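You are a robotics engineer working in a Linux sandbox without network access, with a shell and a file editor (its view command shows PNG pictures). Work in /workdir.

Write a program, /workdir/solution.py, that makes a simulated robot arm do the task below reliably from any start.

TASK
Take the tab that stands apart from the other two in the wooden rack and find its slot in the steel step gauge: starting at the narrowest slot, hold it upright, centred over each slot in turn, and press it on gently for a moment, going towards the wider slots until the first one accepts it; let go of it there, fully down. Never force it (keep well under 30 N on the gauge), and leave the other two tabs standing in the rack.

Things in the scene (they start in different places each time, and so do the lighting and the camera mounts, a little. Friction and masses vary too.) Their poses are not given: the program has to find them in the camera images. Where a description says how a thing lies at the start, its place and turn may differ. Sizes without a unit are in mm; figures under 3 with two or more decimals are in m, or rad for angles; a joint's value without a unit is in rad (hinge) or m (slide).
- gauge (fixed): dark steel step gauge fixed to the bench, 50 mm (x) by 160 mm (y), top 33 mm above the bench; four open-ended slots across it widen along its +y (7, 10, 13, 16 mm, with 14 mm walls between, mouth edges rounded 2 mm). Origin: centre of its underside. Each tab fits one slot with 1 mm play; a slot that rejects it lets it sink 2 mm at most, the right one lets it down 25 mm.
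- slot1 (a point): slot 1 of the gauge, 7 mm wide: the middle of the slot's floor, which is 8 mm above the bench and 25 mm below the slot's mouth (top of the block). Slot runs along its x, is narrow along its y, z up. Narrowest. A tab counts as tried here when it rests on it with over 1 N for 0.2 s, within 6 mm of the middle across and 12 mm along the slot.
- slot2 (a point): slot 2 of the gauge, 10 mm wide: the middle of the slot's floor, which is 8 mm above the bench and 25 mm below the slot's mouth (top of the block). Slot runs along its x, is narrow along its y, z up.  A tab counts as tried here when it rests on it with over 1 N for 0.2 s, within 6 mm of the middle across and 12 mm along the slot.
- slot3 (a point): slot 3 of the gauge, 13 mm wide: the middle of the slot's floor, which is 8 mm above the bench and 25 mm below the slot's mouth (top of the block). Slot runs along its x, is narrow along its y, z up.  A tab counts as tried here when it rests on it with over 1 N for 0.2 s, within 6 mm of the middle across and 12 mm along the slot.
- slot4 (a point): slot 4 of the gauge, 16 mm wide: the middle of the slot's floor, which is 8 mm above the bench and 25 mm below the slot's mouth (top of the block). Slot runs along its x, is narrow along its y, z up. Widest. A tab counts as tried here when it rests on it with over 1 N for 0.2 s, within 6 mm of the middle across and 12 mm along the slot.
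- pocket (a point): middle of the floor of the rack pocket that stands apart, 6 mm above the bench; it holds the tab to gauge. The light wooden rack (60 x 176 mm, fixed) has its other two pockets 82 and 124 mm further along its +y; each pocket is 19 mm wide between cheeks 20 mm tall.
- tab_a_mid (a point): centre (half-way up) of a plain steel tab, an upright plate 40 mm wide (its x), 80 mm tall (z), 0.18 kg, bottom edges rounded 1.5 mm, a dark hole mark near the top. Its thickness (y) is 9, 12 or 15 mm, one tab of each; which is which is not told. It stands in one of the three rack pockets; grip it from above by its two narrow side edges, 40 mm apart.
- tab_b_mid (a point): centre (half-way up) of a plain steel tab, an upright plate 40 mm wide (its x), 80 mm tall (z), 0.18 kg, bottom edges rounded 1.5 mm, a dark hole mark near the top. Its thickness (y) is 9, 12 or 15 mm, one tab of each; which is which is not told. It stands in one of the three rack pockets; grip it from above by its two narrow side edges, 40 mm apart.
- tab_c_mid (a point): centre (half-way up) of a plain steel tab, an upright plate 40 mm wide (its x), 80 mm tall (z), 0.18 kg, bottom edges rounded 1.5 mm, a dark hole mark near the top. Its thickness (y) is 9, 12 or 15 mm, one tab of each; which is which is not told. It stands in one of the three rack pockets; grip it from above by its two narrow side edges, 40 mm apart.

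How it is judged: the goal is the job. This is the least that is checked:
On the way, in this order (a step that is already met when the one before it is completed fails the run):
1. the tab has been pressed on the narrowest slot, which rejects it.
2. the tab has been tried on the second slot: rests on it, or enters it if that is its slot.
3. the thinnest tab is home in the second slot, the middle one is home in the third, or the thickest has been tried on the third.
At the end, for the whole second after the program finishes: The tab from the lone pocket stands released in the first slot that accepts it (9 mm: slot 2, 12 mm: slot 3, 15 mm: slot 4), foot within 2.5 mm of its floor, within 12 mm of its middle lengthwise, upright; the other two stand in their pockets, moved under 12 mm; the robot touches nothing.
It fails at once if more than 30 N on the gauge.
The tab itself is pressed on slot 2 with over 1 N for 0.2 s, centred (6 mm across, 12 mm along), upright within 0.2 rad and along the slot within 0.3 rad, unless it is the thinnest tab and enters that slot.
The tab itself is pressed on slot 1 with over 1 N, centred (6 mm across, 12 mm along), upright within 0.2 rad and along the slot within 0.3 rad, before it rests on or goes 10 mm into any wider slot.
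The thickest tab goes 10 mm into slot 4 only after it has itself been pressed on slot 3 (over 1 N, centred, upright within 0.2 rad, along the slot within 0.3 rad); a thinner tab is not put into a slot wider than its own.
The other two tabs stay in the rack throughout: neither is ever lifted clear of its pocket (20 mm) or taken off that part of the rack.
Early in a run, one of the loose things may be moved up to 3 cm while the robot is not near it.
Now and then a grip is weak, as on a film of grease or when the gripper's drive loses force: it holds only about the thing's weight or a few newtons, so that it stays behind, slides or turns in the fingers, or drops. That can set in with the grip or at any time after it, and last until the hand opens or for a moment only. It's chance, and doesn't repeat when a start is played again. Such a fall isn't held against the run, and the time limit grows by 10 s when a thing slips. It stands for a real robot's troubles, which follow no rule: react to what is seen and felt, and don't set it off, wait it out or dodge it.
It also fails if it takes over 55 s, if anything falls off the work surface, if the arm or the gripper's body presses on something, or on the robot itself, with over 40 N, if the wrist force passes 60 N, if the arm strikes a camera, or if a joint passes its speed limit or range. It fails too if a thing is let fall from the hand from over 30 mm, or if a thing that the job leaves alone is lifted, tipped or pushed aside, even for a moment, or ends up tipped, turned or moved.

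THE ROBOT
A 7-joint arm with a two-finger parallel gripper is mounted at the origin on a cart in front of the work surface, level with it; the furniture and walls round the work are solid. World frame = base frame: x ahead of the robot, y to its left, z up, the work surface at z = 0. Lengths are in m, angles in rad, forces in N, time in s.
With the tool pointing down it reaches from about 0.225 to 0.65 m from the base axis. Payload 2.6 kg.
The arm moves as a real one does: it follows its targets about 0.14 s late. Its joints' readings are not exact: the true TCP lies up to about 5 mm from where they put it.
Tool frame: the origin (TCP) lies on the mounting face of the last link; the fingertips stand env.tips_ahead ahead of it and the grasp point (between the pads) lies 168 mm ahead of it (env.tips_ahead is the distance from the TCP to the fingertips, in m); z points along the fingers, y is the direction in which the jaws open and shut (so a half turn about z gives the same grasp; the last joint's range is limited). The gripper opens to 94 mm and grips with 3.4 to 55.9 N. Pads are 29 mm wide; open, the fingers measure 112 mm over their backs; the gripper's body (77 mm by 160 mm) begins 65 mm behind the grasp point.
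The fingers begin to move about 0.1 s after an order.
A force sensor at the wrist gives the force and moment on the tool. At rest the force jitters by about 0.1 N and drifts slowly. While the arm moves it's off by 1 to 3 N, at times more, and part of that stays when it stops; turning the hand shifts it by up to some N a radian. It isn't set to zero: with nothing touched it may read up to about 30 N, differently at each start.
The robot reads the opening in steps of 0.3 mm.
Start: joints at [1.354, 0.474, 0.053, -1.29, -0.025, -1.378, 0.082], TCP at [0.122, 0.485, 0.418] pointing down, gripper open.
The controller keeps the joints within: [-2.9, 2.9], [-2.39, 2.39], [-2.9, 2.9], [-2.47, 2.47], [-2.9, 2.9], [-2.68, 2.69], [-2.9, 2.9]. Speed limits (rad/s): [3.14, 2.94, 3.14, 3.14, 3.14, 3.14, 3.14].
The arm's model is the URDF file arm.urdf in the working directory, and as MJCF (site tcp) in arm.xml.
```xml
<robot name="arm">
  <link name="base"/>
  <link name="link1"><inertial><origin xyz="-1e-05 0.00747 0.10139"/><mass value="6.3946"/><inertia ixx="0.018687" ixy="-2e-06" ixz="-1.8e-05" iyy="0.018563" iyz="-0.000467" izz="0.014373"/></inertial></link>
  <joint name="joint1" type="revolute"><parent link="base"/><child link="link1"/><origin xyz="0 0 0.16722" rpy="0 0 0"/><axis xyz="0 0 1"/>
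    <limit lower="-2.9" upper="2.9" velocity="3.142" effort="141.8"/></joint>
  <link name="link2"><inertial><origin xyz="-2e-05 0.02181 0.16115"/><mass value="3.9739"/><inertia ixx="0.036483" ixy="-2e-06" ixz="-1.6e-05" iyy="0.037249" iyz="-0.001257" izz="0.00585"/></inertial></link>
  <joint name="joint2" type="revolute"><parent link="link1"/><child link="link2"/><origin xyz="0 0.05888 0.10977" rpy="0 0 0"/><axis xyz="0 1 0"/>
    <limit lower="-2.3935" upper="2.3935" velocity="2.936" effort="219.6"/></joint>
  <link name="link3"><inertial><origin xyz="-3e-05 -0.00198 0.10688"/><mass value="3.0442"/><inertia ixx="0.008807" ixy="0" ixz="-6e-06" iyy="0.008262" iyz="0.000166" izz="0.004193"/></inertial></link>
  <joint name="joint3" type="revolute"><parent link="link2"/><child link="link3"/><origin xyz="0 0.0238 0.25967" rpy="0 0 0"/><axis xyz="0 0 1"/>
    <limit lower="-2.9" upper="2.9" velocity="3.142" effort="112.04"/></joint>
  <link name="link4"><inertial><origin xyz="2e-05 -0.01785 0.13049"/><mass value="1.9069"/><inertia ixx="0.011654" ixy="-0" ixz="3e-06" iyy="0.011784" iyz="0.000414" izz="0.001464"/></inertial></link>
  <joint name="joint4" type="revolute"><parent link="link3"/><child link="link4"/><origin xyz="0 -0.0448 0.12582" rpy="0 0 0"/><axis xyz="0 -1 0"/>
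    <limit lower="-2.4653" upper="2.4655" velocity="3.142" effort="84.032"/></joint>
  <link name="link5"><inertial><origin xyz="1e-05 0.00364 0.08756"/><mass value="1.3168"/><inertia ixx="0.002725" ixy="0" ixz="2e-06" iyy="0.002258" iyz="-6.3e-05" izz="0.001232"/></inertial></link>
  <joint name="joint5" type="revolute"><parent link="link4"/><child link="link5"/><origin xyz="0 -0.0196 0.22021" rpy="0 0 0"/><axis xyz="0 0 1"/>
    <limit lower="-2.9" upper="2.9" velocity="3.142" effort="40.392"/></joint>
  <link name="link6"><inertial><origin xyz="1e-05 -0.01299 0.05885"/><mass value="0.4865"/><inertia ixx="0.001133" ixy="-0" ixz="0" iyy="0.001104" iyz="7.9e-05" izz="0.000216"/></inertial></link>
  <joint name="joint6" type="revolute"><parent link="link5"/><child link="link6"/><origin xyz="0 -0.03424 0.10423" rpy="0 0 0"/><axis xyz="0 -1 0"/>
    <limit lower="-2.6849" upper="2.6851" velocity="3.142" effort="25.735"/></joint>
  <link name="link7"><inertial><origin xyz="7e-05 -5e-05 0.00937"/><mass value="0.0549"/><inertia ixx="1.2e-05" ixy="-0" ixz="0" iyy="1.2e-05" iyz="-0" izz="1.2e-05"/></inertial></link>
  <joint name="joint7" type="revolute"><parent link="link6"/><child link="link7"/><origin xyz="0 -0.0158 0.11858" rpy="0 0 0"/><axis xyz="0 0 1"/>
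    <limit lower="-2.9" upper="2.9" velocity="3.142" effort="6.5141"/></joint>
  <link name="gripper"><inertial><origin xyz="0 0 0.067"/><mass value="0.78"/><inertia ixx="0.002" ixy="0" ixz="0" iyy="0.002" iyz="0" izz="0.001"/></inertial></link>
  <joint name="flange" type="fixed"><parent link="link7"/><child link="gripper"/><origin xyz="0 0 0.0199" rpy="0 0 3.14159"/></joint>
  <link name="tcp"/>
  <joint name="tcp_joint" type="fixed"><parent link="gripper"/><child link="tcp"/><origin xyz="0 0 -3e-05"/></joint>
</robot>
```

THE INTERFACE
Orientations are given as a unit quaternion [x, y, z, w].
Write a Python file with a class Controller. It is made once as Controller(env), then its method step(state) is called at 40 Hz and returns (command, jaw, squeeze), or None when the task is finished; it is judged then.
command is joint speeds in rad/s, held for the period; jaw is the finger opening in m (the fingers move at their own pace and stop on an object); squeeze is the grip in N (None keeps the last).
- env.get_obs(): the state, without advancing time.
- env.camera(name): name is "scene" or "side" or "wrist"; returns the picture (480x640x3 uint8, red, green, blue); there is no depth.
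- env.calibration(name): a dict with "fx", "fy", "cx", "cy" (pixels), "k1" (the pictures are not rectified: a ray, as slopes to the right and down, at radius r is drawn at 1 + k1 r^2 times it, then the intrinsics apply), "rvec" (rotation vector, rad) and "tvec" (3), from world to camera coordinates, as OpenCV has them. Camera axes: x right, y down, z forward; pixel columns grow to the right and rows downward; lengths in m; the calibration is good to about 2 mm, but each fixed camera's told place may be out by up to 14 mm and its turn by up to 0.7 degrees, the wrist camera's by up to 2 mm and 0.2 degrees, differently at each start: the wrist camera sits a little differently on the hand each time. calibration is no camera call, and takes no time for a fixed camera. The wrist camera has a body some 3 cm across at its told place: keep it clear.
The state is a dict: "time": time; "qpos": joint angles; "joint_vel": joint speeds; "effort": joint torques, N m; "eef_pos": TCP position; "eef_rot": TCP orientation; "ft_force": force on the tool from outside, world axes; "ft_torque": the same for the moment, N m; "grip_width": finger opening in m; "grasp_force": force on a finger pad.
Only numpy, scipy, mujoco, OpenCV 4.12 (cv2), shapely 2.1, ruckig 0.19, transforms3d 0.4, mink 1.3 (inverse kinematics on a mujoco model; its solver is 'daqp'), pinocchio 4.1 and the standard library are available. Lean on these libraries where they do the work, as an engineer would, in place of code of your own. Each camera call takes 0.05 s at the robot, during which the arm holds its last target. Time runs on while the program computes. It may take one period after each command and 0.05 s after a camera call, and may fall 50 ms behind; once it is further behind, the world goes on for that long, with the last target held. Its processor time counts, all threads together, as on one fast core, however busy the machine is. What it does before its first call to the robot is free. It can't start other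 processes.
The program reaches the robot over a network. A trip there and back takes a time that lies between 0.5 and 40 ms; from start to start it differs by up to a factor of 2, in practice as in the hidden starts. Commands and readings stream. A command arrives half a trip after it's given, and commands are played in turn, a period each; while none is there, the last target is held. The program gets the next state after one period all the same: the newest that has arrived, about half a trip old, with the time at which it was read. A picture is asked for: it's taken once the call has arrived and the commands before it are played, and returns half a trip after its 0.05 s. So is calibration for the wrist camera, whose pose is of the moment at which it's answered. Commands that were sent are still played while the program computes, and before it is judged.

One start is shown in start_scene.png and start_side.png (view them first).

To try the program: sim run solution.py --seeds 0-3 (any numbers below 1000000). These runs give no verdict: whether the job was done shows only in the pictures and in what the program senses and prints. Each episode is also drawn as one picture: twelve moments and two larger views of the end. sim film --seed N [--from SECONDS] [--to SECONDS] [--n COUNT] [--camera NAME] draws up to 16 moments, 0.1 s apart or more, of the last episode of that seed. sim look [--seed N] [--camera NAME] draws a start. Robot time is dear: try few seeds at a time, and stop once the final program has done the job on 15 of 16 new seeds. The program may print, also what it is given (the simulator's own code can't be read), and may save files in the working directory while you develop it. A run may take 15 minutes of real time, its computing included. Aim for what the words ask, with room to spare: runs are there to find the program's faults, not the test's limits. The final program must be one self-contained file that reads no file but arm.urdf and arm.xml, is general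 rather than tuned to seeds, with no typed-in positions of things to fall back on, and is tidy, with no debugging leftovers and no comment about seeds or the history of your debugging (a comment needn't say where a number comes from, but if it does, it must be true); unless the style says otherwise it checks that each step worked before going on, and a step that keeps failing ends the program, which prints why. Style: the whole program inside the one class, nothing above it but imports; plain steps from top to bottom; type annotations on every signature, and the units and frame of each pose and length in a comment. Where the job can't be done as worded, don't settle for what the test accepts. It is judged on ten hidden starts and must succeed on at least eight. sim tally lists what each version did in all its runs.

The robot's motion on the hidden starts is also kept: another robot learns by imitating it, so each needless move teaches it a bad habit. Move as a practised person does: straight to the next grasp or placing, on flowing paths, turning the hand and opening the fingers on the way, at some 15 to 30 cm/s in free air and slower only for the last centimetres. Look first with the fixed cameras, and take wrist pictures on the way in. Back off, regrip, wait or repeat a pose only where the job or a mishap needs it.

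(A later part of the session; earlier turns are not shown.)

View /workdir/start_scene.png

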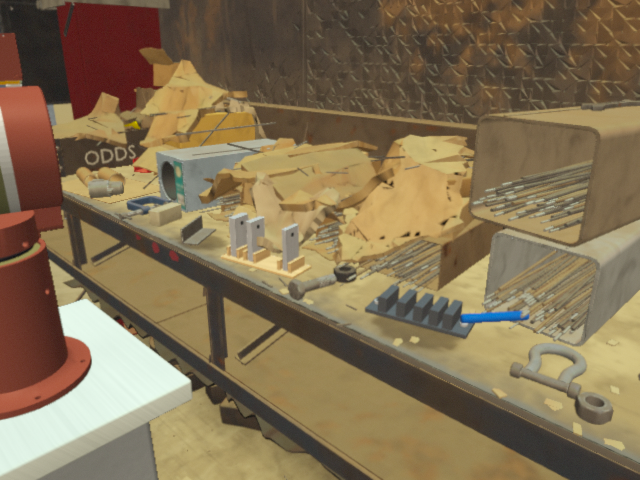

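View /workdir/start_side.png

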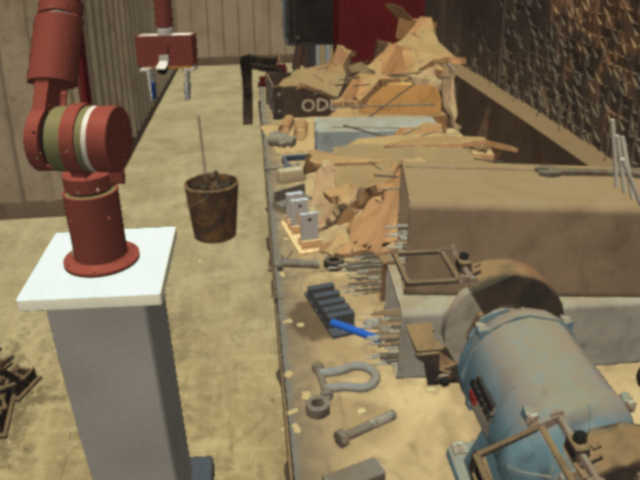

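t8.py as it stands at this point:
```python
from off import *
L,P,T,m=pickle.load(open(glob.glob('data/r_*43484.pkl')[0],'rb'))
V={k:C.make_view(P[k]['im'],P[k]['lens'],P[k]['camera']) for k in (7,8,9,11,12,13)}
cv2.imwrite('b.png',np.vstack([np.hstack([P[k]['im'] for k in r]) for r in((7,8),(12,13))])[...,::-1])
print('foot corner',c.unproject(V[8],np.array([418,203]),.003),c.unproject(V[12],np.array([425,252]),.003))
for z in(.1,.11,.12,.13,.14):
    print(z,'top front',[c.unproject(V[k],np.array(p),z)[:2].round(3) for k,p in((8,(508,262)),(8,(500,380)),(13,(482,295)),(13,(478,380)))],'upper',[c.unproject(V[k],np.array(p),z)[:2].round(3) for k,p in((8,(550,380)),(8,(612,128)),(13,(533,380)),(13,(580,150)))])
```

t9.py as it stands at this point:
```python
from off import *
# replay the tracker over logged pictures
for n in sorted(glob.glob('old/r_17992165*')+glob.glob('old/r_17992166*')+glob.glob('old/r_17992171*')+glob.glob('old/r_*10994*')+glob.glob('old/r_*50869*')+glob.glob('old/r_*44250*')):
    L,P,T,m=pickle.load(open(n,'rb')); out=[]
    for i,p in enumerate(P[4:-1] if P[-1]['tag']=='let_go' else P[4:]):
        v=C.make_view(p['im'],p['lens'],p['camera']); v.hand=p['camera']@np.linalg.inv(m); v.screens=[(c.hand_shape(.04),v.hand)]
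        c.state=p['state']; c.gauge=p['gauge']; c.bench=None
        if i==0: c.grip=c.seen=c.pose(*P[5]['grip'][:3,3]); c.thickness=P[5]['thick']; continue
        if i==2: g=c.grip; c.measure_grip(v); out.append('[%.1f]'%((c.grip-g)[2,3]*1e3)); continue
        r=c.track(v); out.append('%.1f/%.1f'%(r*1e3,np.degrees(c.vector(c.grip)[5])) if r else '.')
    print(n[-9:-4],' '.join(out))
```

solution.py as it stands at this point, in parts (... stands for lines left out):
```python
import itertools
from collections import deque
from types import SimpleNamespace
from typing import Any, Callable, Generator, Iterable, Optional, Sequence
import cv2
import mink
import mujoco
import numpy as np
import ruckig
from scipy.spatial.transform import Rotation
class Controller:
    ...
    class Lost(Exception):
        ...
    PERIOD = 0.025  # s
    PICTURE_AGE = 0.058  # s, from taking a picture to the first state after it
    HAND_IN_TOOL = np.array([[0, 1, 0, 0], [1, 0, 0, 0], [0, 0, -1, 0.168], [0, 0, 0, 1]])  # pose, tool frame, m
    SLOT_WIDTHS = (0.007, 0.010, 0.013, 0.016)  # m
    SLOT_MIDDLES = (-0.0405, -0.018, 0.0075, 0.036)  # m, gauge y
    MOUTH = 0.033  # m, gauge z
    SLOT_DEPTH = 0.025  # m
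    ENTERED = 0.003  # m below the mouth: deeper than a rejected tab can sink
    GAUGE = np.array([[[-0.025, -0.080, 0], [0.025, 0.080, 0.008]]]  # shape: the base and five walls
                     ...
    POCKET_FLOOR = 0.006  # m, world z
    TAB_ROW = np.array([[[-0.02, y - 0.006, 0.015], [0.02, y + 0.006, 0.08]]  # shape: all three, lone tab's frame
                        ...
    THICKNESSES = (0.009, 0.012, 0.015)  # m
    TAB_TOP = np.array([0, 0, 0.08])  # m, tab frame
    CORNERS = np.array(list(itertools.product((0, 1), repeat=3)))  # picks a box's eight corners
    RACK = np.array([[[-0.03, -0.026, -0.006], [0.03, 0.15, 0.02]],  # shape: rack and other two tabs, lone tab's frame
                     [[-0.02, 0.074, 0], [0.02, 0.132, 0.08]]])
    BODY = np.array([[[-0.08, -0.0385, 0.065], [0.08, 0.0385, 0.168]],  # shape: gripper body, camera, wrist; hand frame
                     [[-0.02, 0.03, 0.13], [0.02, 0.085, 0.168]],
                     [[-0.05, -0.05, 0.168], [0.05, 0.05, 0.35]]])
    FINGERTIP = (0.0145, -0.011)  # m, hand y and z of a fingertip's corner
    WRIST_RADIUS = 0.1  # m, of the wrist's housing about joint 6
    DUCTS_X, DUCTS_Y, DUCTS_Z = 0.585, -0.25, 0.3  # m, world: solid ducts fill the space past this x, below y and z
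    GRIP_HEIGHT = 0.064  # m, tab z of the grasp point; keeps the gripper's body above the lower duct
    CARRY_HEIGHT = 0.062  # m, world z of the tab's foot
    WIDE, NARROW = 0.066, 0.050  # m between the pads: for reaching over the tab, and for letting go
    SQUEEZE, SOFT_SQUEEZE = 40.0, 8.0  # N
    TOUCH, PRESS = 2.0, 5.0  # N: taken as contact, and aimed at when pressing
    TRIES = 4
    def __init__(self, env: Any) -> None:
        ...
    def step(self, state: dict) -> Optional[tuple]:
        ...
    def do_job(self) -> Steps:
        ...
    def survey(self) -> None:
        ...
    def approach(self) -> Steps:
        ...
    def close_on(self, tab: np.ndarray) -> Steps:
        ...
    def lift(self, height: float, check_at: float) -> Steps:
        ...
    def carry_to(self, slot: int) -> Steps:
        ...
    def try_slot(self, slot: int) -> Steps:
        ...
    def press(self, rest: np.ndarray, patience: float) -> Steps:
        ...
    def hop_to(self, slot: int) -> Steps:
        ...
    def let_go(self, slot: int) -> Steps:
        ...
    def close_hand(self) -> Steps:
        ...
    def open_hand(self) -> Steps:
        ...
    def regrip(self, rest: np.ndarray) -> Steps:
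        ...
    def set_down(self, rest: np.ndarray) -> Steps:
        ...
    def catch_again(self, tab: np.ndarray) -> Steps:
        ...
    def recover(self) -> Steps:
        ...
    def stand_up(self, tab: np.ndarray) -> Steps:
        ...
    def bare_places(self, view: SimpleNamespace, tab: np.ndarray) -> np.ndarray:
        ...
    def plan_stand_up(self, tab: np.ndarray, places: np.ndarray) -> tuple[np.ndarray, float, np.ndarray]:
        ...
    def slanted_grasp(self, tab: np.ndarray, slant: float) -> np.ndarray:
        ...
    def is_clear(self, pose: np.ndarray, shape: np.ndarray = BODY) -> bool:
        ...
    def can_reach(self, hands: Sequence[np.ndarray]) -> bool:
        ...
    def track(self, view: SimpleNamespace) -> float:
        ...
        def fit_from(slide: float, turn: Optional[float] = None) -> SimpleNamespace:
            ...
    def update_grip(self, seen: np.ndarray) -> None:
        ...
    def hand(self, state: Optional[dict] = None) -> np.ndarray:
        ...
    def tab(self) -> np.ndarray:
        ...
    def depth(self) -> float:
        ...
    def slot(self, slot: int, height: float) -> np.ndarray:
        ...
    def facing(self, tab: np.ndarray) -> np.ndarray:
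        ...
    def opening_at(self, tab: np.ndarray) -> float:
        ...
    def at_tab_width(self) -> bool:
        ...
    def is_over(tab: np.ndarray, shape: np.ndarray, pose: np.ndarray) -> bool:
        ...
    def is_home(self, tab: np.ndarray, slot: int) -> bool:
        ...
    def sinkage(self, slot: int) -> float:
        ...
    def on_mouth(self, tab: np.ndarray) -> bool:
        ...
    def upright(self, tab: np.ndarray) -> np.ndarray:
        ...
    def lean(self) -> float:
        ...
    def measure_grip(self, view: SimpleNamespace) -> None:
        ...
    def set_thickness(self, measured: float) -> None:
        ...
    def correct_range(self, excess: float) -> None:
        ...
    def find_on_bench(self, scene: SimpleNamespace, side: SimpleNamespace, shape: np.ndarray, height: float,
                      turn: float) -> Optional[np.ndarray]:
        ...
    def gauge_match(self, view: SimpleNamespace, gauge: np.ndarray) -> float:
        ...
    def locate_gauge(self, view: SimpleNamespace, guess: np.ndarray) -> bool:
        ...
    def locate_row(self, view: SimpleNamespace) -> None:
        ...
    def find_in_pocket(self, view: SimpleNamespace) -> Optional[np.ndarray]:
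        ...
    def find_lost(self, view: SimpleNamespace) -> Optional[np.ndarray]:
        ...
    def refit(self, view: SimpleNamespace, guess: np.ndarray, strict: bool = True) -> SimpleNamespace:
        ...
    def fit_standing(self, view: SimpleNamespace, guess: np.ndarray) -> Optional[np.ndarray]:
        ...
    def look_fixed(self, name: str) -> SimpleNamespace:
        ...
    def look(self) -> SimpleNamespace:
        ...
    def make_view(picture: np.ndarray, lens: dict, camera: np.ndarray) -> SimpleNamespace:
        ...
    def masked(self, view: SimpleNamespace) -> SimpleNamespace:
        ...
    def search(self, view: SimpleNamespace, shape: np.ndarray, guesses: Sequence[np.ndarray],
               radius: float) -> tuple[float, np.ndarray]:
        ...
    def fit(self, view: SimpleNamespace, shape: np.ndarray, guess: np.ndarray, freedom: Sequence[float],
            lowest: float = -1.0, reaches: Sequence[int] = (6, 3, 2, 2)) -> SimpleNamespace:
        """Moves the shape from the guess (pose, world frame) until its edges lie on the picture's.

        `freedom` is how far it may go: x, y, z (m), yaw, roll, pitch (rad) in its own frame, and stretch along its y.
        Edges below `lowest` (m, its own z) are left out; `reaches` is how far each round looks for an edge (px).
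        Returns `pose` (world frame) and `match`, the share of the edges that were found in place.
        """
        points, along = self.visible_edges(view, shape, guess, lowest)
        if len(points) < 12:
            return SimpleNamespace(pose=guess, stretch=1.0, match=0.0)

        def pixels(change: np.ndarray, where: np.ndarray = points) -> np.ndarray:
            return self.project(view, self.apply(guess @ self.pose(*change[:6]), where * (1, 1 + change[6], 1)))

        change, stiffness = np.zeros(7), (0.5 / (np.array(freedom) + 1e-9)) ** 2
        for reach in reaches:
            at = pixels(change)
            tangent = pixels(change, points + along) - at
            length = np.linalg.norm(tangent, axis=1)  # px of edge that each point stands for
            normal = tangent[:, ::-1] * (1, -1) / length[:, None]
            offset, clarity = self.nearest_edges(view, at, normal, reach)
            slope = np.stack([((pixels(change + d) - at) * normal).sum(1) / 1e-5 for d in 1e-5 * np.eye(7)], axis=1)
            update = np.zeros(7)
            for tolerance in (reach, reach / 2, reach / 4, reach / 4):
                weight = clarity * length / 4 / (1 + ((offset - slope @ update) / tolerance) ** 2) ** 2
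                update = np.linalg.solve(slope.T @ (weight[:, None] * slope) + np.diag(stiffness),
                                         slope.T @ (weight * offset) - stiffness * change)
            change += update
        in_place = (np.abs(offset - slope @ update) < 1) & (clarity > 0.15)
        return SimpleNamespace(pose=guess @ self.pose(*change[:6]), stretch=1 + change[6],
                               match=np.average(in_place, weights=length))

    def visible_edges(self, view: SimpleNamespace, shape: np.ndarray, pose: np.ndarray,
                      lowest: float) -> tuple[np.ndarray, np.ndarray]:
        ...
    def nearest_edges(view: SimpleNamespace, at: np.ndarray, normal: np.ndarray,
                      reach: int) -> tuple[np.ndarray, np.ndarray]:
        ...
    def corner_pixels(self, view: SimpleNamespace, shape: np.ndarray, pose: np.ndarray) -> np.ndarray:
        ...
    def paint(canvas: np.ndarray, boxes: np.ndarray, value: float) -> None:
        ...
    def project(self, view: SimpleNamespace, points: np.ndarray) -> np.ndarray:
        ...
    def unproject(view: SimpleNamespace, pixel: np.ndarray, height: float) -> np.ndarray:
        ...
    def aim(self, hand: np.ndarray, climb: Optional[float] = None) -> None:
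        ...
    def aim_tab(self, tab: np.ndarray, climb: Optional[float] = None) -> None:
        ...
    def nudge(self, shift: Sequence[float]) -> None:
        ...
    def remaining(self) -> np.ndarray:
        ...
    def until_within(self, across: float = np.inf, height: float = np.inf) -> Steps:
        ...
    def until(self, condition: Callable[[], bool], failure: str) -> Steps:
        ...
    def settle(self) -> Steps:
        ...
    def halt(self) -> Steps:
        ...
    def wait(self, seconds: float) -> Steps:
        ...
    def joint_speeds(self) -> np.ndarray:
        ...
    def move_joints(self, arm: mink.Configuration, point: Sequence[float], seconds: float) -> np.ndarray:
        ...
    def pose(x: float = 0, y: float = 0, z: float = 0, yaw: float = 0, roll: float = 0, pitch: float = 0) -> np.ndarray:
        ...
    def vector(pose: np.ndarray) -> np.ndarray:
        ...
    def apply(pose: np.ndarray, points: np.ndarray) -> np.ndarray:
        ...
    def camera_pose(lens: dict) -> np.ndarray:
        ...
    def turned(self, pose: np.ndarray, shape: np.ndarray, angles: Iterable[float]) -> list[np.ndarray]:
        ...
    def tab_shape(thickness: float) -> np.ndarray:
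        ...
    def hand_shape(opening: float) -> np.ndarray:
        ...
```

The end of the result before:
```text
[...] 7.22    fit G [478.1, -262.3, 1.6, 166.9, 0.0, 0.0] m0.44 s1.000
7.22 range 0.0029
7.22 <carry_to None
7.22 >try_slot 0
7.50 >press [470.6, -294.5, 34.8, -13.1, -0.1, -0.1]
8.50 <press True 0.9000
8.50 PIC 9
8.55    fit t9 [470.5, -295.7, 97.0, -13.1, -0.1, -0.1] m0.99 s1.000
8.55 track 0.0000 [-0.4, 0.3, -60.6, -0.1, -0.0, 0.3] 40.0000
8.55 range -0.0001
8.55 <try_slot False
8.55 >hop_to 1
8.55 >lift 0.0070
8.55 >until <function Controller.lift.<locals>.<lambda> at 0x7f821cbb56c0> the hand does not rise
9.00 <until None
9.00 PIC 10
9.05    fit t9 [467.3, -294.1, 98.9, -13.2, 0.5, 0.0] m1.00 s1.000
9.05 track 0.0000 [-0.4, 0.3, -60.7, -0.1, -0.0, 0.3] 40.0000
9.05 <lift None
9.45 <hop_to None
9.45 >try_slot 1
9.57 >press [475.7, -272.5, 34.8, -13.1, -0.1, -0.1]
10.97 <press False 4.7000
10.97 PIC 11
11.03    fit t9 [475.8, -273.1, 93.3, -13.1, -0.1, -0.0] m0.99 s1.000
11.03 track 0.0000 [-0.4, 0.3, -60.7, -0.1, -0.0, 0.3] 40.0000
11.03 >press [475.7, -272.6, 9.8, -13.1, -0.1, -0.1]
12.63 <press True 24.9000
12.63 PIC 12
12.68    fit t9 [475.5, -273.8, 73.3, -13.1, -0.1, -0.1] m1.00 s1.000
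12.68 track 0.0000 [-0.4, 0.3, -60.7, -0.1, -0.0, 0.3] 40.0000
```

```bash
cd /workdir && cat > t8.py <<'EOF'
import pickle,numpy as np,cv2
from types import SimpleNamespace
from solution import Controller as C
c=C.__new__(C)
def f(T): return str(np.round(C.vector(T)*[1e3,1e3,1e3,57.3,57.3,57.3],1).tolist())
def view(p,m):
    v=C.make_view(p['im'],p['lens'],p['camera']); v.hand=p['camera']@np.linalg.inv(m); v.screens=[(C.hand_shape(.04),v.hand)]
    c.grip=p['grip']; c.thickness=p['thick']; return c.masked(v)
if __name__=='__main__':
    L,P,T,m=pickle.load(open('data/r_1799218413679.pkl','rb')); o=[]
    for k in (7,8,9):
        v=view(P[k],m); print(f(P[k]['gauge']))
        g=C.pose(.519,-.2215,0,-.096)
        fits=sorted((c.fit(v,C.GAUGE,g@C.pose(y=y),(0.01,0.01,0.006,0.1,0.002,0.002,0)) for y in np.arange(-.03,.031,.003)),key=lambda x:-x.match)
        for x in fits[:5]: print(k,f(x.pose),round(x.match,2))
        im=cv2.resize(P[k]['im'][:330,200:460],None,fx=2.4,fy=2.4); im2=im.copy()
        pts,_=c.visible_edges(v,C.GAUGE,fits[0].pose,-1)
        for q in c.project(v,C.apply(fits[0].pose,pts)): cv2.circle(im2,tuple(((q+.5-(200,0))*2.4).astype(int).tolist()),1,(255,0,0),-1)
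        o.append(np.vstack([im,im2]))
    cv2.imwrite('a.png',np.clip(np.hstack(o)[...,::-1]*1.6,0,255))
EOF
python t8.py
```

View /workdir/a.png

```text
[519.5, -217.0, -0.0, -5.2, 0.0, 0.0]
7 [521.2, -193.4, 0.1, -5.5, -0.1, 0.0] 0.61
7 [520.4, -202.6, -6.5, -5.5, -0.1, 0.0] 0.6
7 [521.2, -193.2, 0.9, -5.5, -0.0, 0.0] 0.59
7 [518.5, -222.4, -12.1, -5.5, -0.0, 0.0] 0.57
7 [518.1, -225.9, -4.7, -5.5, -0.1, 0.0] 0.57
[517.8, -236.9, 0.0, -5.2, 0.0, 0.0]
8 [521.5, -195.1, -0.1, -5.6, 0.0, 0.0] 0.62
8 [521.5, -195.1, -0.2, -5.6, 0.0, -0.0] 0.62
8 [521.5, -195.1, -0.2, -5.6, 0.0, -0.0] 0.61
8 [517.7, -224.2, -14.1, -5.7, -0.0, -0.0] 0.6
8 [516.6, -245.6, -0.9, -5.5, 0.0, 0.0] 0.57
[516.0, -256.8, 0.1, -5.2, 0.0, 0.0]
9 [521.6, -194.3, -0.6, -5.6, -0.0, 0.0] 0.66
9 [521.6, -194.4, -0.6, -5.6, -0.0, 0.0] 0.66
9 [521.6, -194.4, -0.7, -5.5, -0.0, 0.0] 0.62
9 [519.1, -221.0, -5.3, -4.8, 0.0, -0.0] 0.54
9 [519.1, -221.0, -5.1, -4.9, 0.0, -0.0] 0.51
[ WARN:0@1.777] global loadsave.cpp:1063 imwrite_ Unsupported depth image for selected encoder is fallbacked to CV_8U.
```

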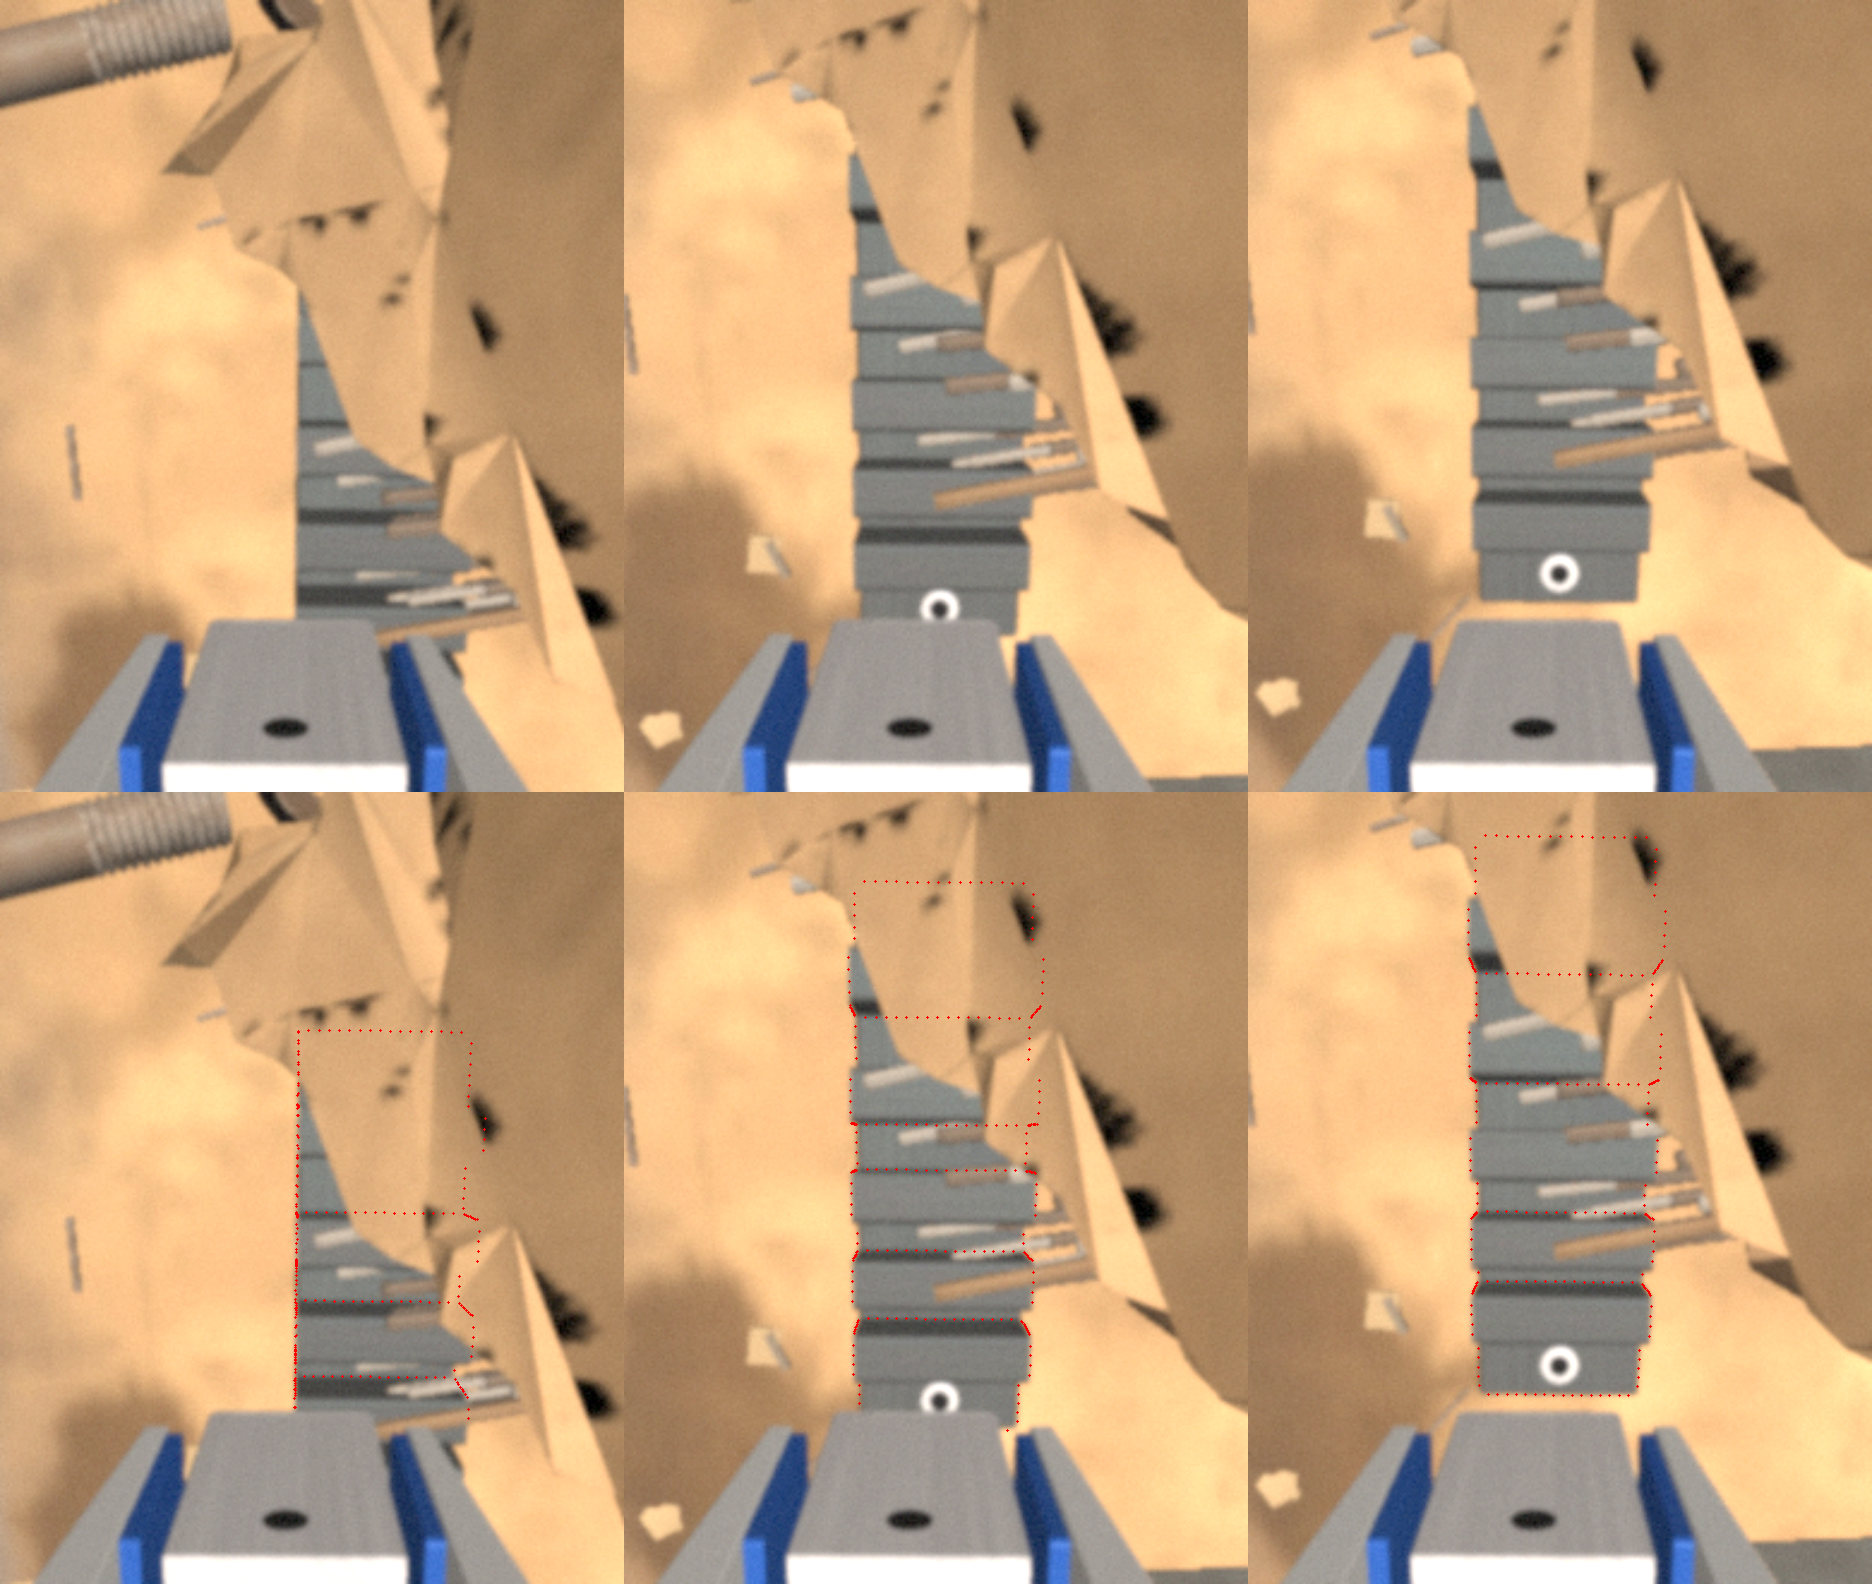

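```bash
cd /workdir && cat > t9.py <<'EOF'
import pickle,glob,time,inspect,textwrap,numpy as np,cv2
from t8 import *
src=textwrap.dedent(inspect.getsource(C.fit)).replace("match=np.average(in_place, weights=length))","match=np.average(in_place, weights=length), m2=np.average(np.exp(-((offset - slope @ update)/0.6)**2)*clarity, weights=length), m3=np.average(np.exp(-((offset - slope @ update)/0.6)**2)*clarity, weights=length*(along[:,0]!=0)+1e-9))")
import solution; ns=dict(vars(solution)); exec(src,ns); C.fit=ns['fit']
def cases():
    for n in sorted(glob.glob('old/r_*')+glob.glob('data/r_*')):
        try: L,P,T,m=pickle.load(open(n,'rb'))
        except Exception: continue
        ks=[int(T[j].split()[2]) for i,x in enumerate(T) if 'fit G' in x for j in [max(q for q in range(i) if ' PIC ' in T[q])]]
        ks=sorted(set(k for k in ks if k>1))
        if not ks: continue
        truth=C.pose(.5215,-.1945,0,-.097) if '8413679' in n else P[min(ks[-1]+1,len(P)-1)]['gauge']
        for k in ks[:4 if '8413679' in n else 2]: yield n[-11:-4],k,view(P[k],m),truth,P[k]['gauge']
if __name__=='__main__':
  cv2.setNumThreads(1)
  for n,k,v,tr,g0 in cases():
    g=c.search(v,C.GAUGE,c.turned(g0,C.GAUGE,np.linspace(-.1,.1,5)),.05)[1]; g[2,3]=0
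    t=time.time(); fits=[c.fit(v,C.GAUGE,g@C.pose(y=y),(0.01,0.01,0.001,0.1,0.002,0.002,0)) for y in np.arange(-.04,.041,.005)]; t=time.time()-t
    ok=[x for x in fits if abs((np.linalg.inv(tr)@x.pose)[1,3])<.004]; bad=[x for x in fits if abs((np.linalg.inv(tr)@x.pose)[1,3])>=.006]
    print(n,k,'sil %5.1f'%((np.linalg.inv(tr)@g)[1,3]*1e3),'first %.2f'%fits[8].match,' | '.join('%.2f %.2f'%(max([getattr(x,a,0) for x in ok]+[0]),max(getattr(x,a,0) for x in bad)) for a in('match','m2','m3')),'%.0f ms'%(t*1e3))
EOF
python t9.py
```

```text
8413679 7 sil -22.5 first 0.42 0.51 0.43 | 0.40 0.32 | 0.38 0.28 187 ms
8413679 8 sil -24.7 first 0.50 0.62 0.53 | 0.47 0.40 | 0.35 0.36 217 ms
8413679 9 sil -20.7 first 0.37 0.66 0.45 | 0.53 0.34 | 0.44 0.29 236 ms
8413679 10 sil -32.8 first 0.24 0.78 0.43 | 0.68 0.33 | 0.62 0.30 234 ms
8424409 7 sil  -1.0 first 0.67 0.67 0.45 | 0.38 0.20 | 0.12 0.09 262 ms
8424409 8 sil   1.9 first 0.98 0.98 0.68 | 0.79 0.49 | 0.84 0.53 307 ms
6050869 7 sil   5.1 first 0.99 1.00 0.52 | 0.90 0.44 | 0.89 0.47 291 ms
6050869 8 sil   0.4 first 0.99 0.99 0.65 | 0.83 0.54 | 0.79 0.49 295 ms
6054052 7 sil   1.5 first 1.00 1.00 0.50 | 0.83 0.35 | 0.87 0.39 279 ms
6054052 8 sil  -0.5 first 0.89 0.89 0.62 | 0.74 0.48 | 0.70 0.44 287 ms
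6054314 7 sil   1.5 first 1.00 1.00 0.52 | 0.85 0.45 | 0.83 0.46 278 ms
6054314 8 sil   1.8 first 1.00 1.00 0.70 | 0.84 0.59 | 0.85 0.60 290 ms
6306986 7 sil   2.0 first 0.80 0.80 0.57 | 0.63 0.48 | 0.61 0.47 294 ms
6306986 8 sil  -0.5 first 0.88 0.88 0.71 | 0.73 0.59 | 0.67 0.54 341 ms
6308430 7 sil   3.1 first 0.86 0.87 0.54 | 0.76 0.44 | 0.66 0.44 286 ms
6308430 8 sil   1.2 first 0.99 0.99 0.74 | 0.80 0.51 | 0.79 0.54 301 ms
6310994 7 sil   2.4 first 0.95 0.95 0.42 | 0.62 0.28 | 0.62 0.26 277 ms
6310994 8 sil   0.9 first 1.00 1.00 0.70 | 0.79 0.51 | 0.90 0.61 293 ms
6312043 7 sil  -0.7 first 0.97 0.97 0.51 | 0.71 0.44 | 0.60 0.47 264 ms
6312043 8 sil  -0.9 first 0.98 0.98 0.72 | 0.84 0.56 | 0.77 0.63 290 ms
6328096 7 sil   0.6 first 0.97 0.98 0.50 | 0.76 0.43 | 0.67 0.33 230 ms
6328096 8 sil   1.2 first 0.98 0.98 0.69 | 0.84 0.58 | 0.84 0.65 247 ms
6332061 7 sil   0.6 first 0.67 0.67 0.45 | 0.52 0.40 | 0.52 0.32 205 ms
6332061 8 sil  -0.4 first 0.76 0.76 0.72 | 0.62 0.51 | 0.53 0.62 221 ms
6337517 7 sil  -1.1 first 0.73 0.73 0.48 | 0.41 0.27 | 0.22 0.17 186 ms
6337517 8 sil   0.7 first 0.88 0.88 0.62 | 0.63 0.41 | 0.53 0.33 247 ms
6343863 7 sil   1.5 first 0.57 0.57 0.42 | 0.48 0.36 | 0.44 0.34 295 ms
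6343863 8 sil   1.6 first 0.78 0.78 0.66 | 0.64 0.47 | 0.62 0.55 215 ms
6543484 7 sil   0.7 first 0.99 1.00 0.50 | 0.85 0.44 | 0.80 0.47 290 ms
6543484 8 sil   0.2 first 0.90 0.90 0.66 | 0.77 0.58 | 0.76 0.61 298 ms
6543785 7 sil   2.8 first 0.99 1.00 0.47 | 0.85 0.37 | 0.83 0.40 284 ms
6543785 8 sil  -0.4 first 0.95 0.95 0.63 | 0.76 0.46 | 0.70 0.38 303 ms
6545622 7 sil   3.3 first 0.88 0.88 0.46 | 0.75 0.40 | 0.71 0.45 284 ms
6545622 8 sil  -0.4 first 0.97 0.97 0.71 | 0.82 0.60 | 0.77 0.58 301 ms
6549260 7 sil  -2.0 first 0.61 0.71 0.45 | 0.34 0.19 | 0.09 0.14 287 ms
6549260 8 sil   2.0 first 0.99 0.99 0.68 | 0.73 0.43 | 0.69 0.38 279 ms
6575230 7 sil   1.2 first 0.86 0.86 0.54 | 0.59 0.35 | 0.40 0.26 241 ms
6575230 8 sil   0.3 first 1.00 1.00 0.70 | 0.78 0.47 | 0.74 0.51 172 ms
6581191 7 sil  -0.3 first 0.97 0.97 0.59 | 0.71 0.41 | 0.73 0.47 216 ms
6581191 8 sil   0.1 first 0.93 0.93 0.70 | 0.70 0.42 | 0.73 0.48 285 ms
6581263 7 sil   3.8 first 0.98 1.00 0.49 | 0.87 0.39 | 0.92 0.43 288 ms
6581263 8 sil  -0.5 first 0.99 0.99 0.72 | 0.77 0.55 | 0.79 0.64 295 ms
6581979 7 sil   3.3 first 0.99 1.00 0.52 | 0.79 0.43 | 0.82 0.49 277 ms
6581979 8 sil   0.1 first 0.95 0.95 0.70 | 0.74 0.52 | 0.72 0.55 286 ms
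6606802 7 sil   3.5 first 0.98 0.98 0.52 | 0.71 0.43 | 0.73 0.47 282 ms
6606802 8 sil   0.1 first 0.93 0.93 0.65 | 0.73 0.47 | 0.71 0.44 291 ms
6607882 7 sil   3.2 first 0.66 0.66 0.57 | 0.42 0.25 | 0.17 0.24 280 ms
6607882 8 sil   8.7 first 0.32 0.78 0.70 | 0.55 0.41 | 0.31 0.28 290 ms
7192412 7 sil   0.5 first 0.96 0.97 0.47 | 0.76 0.40 | 0.65 0.44 250 ms
7192412 8 sil   0.0 first 0.88 0.88 0.67 | 0.73 0.56 | 0.65 0.58 293 ms
7194921 7 sil   2.0 first 1.00 1.00 0.41 | 0.81 0.37 | 0.71 0.36 204 ms
7194921 8 sil  -0.5 first 0.99 0.99 0.71 | 0.86 0.56 | 0.84 0.53 174 ms
7197763 7 sil   3.9 first 1.00 1.00 0.46 | 0.84 0.37 | 0.87 0.39 196 ms
7197763 8 sil   0.3 first 0.99 0.99 0.70 | 0.77 0.53 | 0.80 0.57 175 ms
7208579 10 sil  -2.5 first 0.64 0.65 0.52 | 0.37 0.24 | 0.16 0.16 191 ms
7208579 11 sil   0.7 first 0.97 0.97 0.70 | 0.79 0.50 | 0.88 0.56 199 ms
7341232 15 sil   1.9 first 0.95 0.95 0.58 | 0.75 0.38 | 0.64 0.34 174 ms
7341232 16 sil  -0.4 first 1.00 1.00 0.73 | 0.85 0.59 | 0.82 0.56 250 ms
7349332 15 sil   1.6 first 0.98 0.98 0.46 | 0.61 0.30 | 0.58 0.22 288 ms
7349332 16 sil   1.1 first 1.00 1.00 0.71 | 0.79 0.48 | 0.94 0.57 334 ms
7395700 11 sil   2.1 first 0.80 0.80 0.54 | 0.65 0.43 | 0.64 0.38 287 ms
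7395700 12 sil  -0.5 first 0.89 0.89 0.72 | 0.75 0.60 | 0.74 0.56 179 ms
7474714 7 sil   2.0 first 0.87 0.96 0.48 | 0.83 0.37 | 0.89 0.34 220 ms
7474714 8 sil  -1.1 first 0.98 0.98 0.67 | 0.80 0.49 | 0.79 0.50 201 ms
7638191 7 sil  -0.9 first 0.99 0.99 0.47 | 0.74 0.29 | 0.77 0.31 226 ms
7638191 8 sil   0.1 first 0.88 0.88 0.55 | 0.72 0.36 | 0.75 0.33 307 ms
7641384 7 sil   2.3 first 0.99 0.99 0.45 | 0.81 0.34 | 0.80 0.35 273 ms
7641384 8 sil  -0.4 first 1.00 1.00 0.70 | 0.85 0.51 | 0.86 0.45 322 ms
7645255 7 sil   2.9 first 1.00 1.00 0.50 | 0.77 0.36 | 0.74 0.40 337 ms
7645255 8 sil  -0.1 first 0.95 0.95 0.69 | 0.76 0.51 | 0.75 0.54 316 ms
7718305 15 sil   3.3 first 0.87 0.87 0.48 | 0.72 0.38 | 0.69 0.38 289 ms
7718305 16 sil  -0.4 first 0.96 0.96 0.65 | 0.75 0.43 | 0.75 0.36 294 ms
7721772 16 sil   0.4 first 0.68 0.68 0.43 | 0.52 0.38 | 0.49 0.36 289 ms
7721772 17 sil  -0.6 first 0.71 0.71 0.61 | 0.61 0.49 | 0.50 0.47 296 ms
8090026 7 sil   4.1 first 0.86 0.87 0.49 | 0.74 0.37 | 0.66 0.37 299 ms
8090026 8 sil  -1.2 first 0.98 0.98 0.72 | 0.79 0.50 | 0.77 0.52 305 ms
8290048 7 sil   4.0 first 0.86 0.87 0.49 | 0.76 0.37 | 0.68 0.36 289 ms
8290048 8 sil  -1.3 first 0.98 0.98 0.71 | 0.78 0.49 | 0.77 0.50 299 ms
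```

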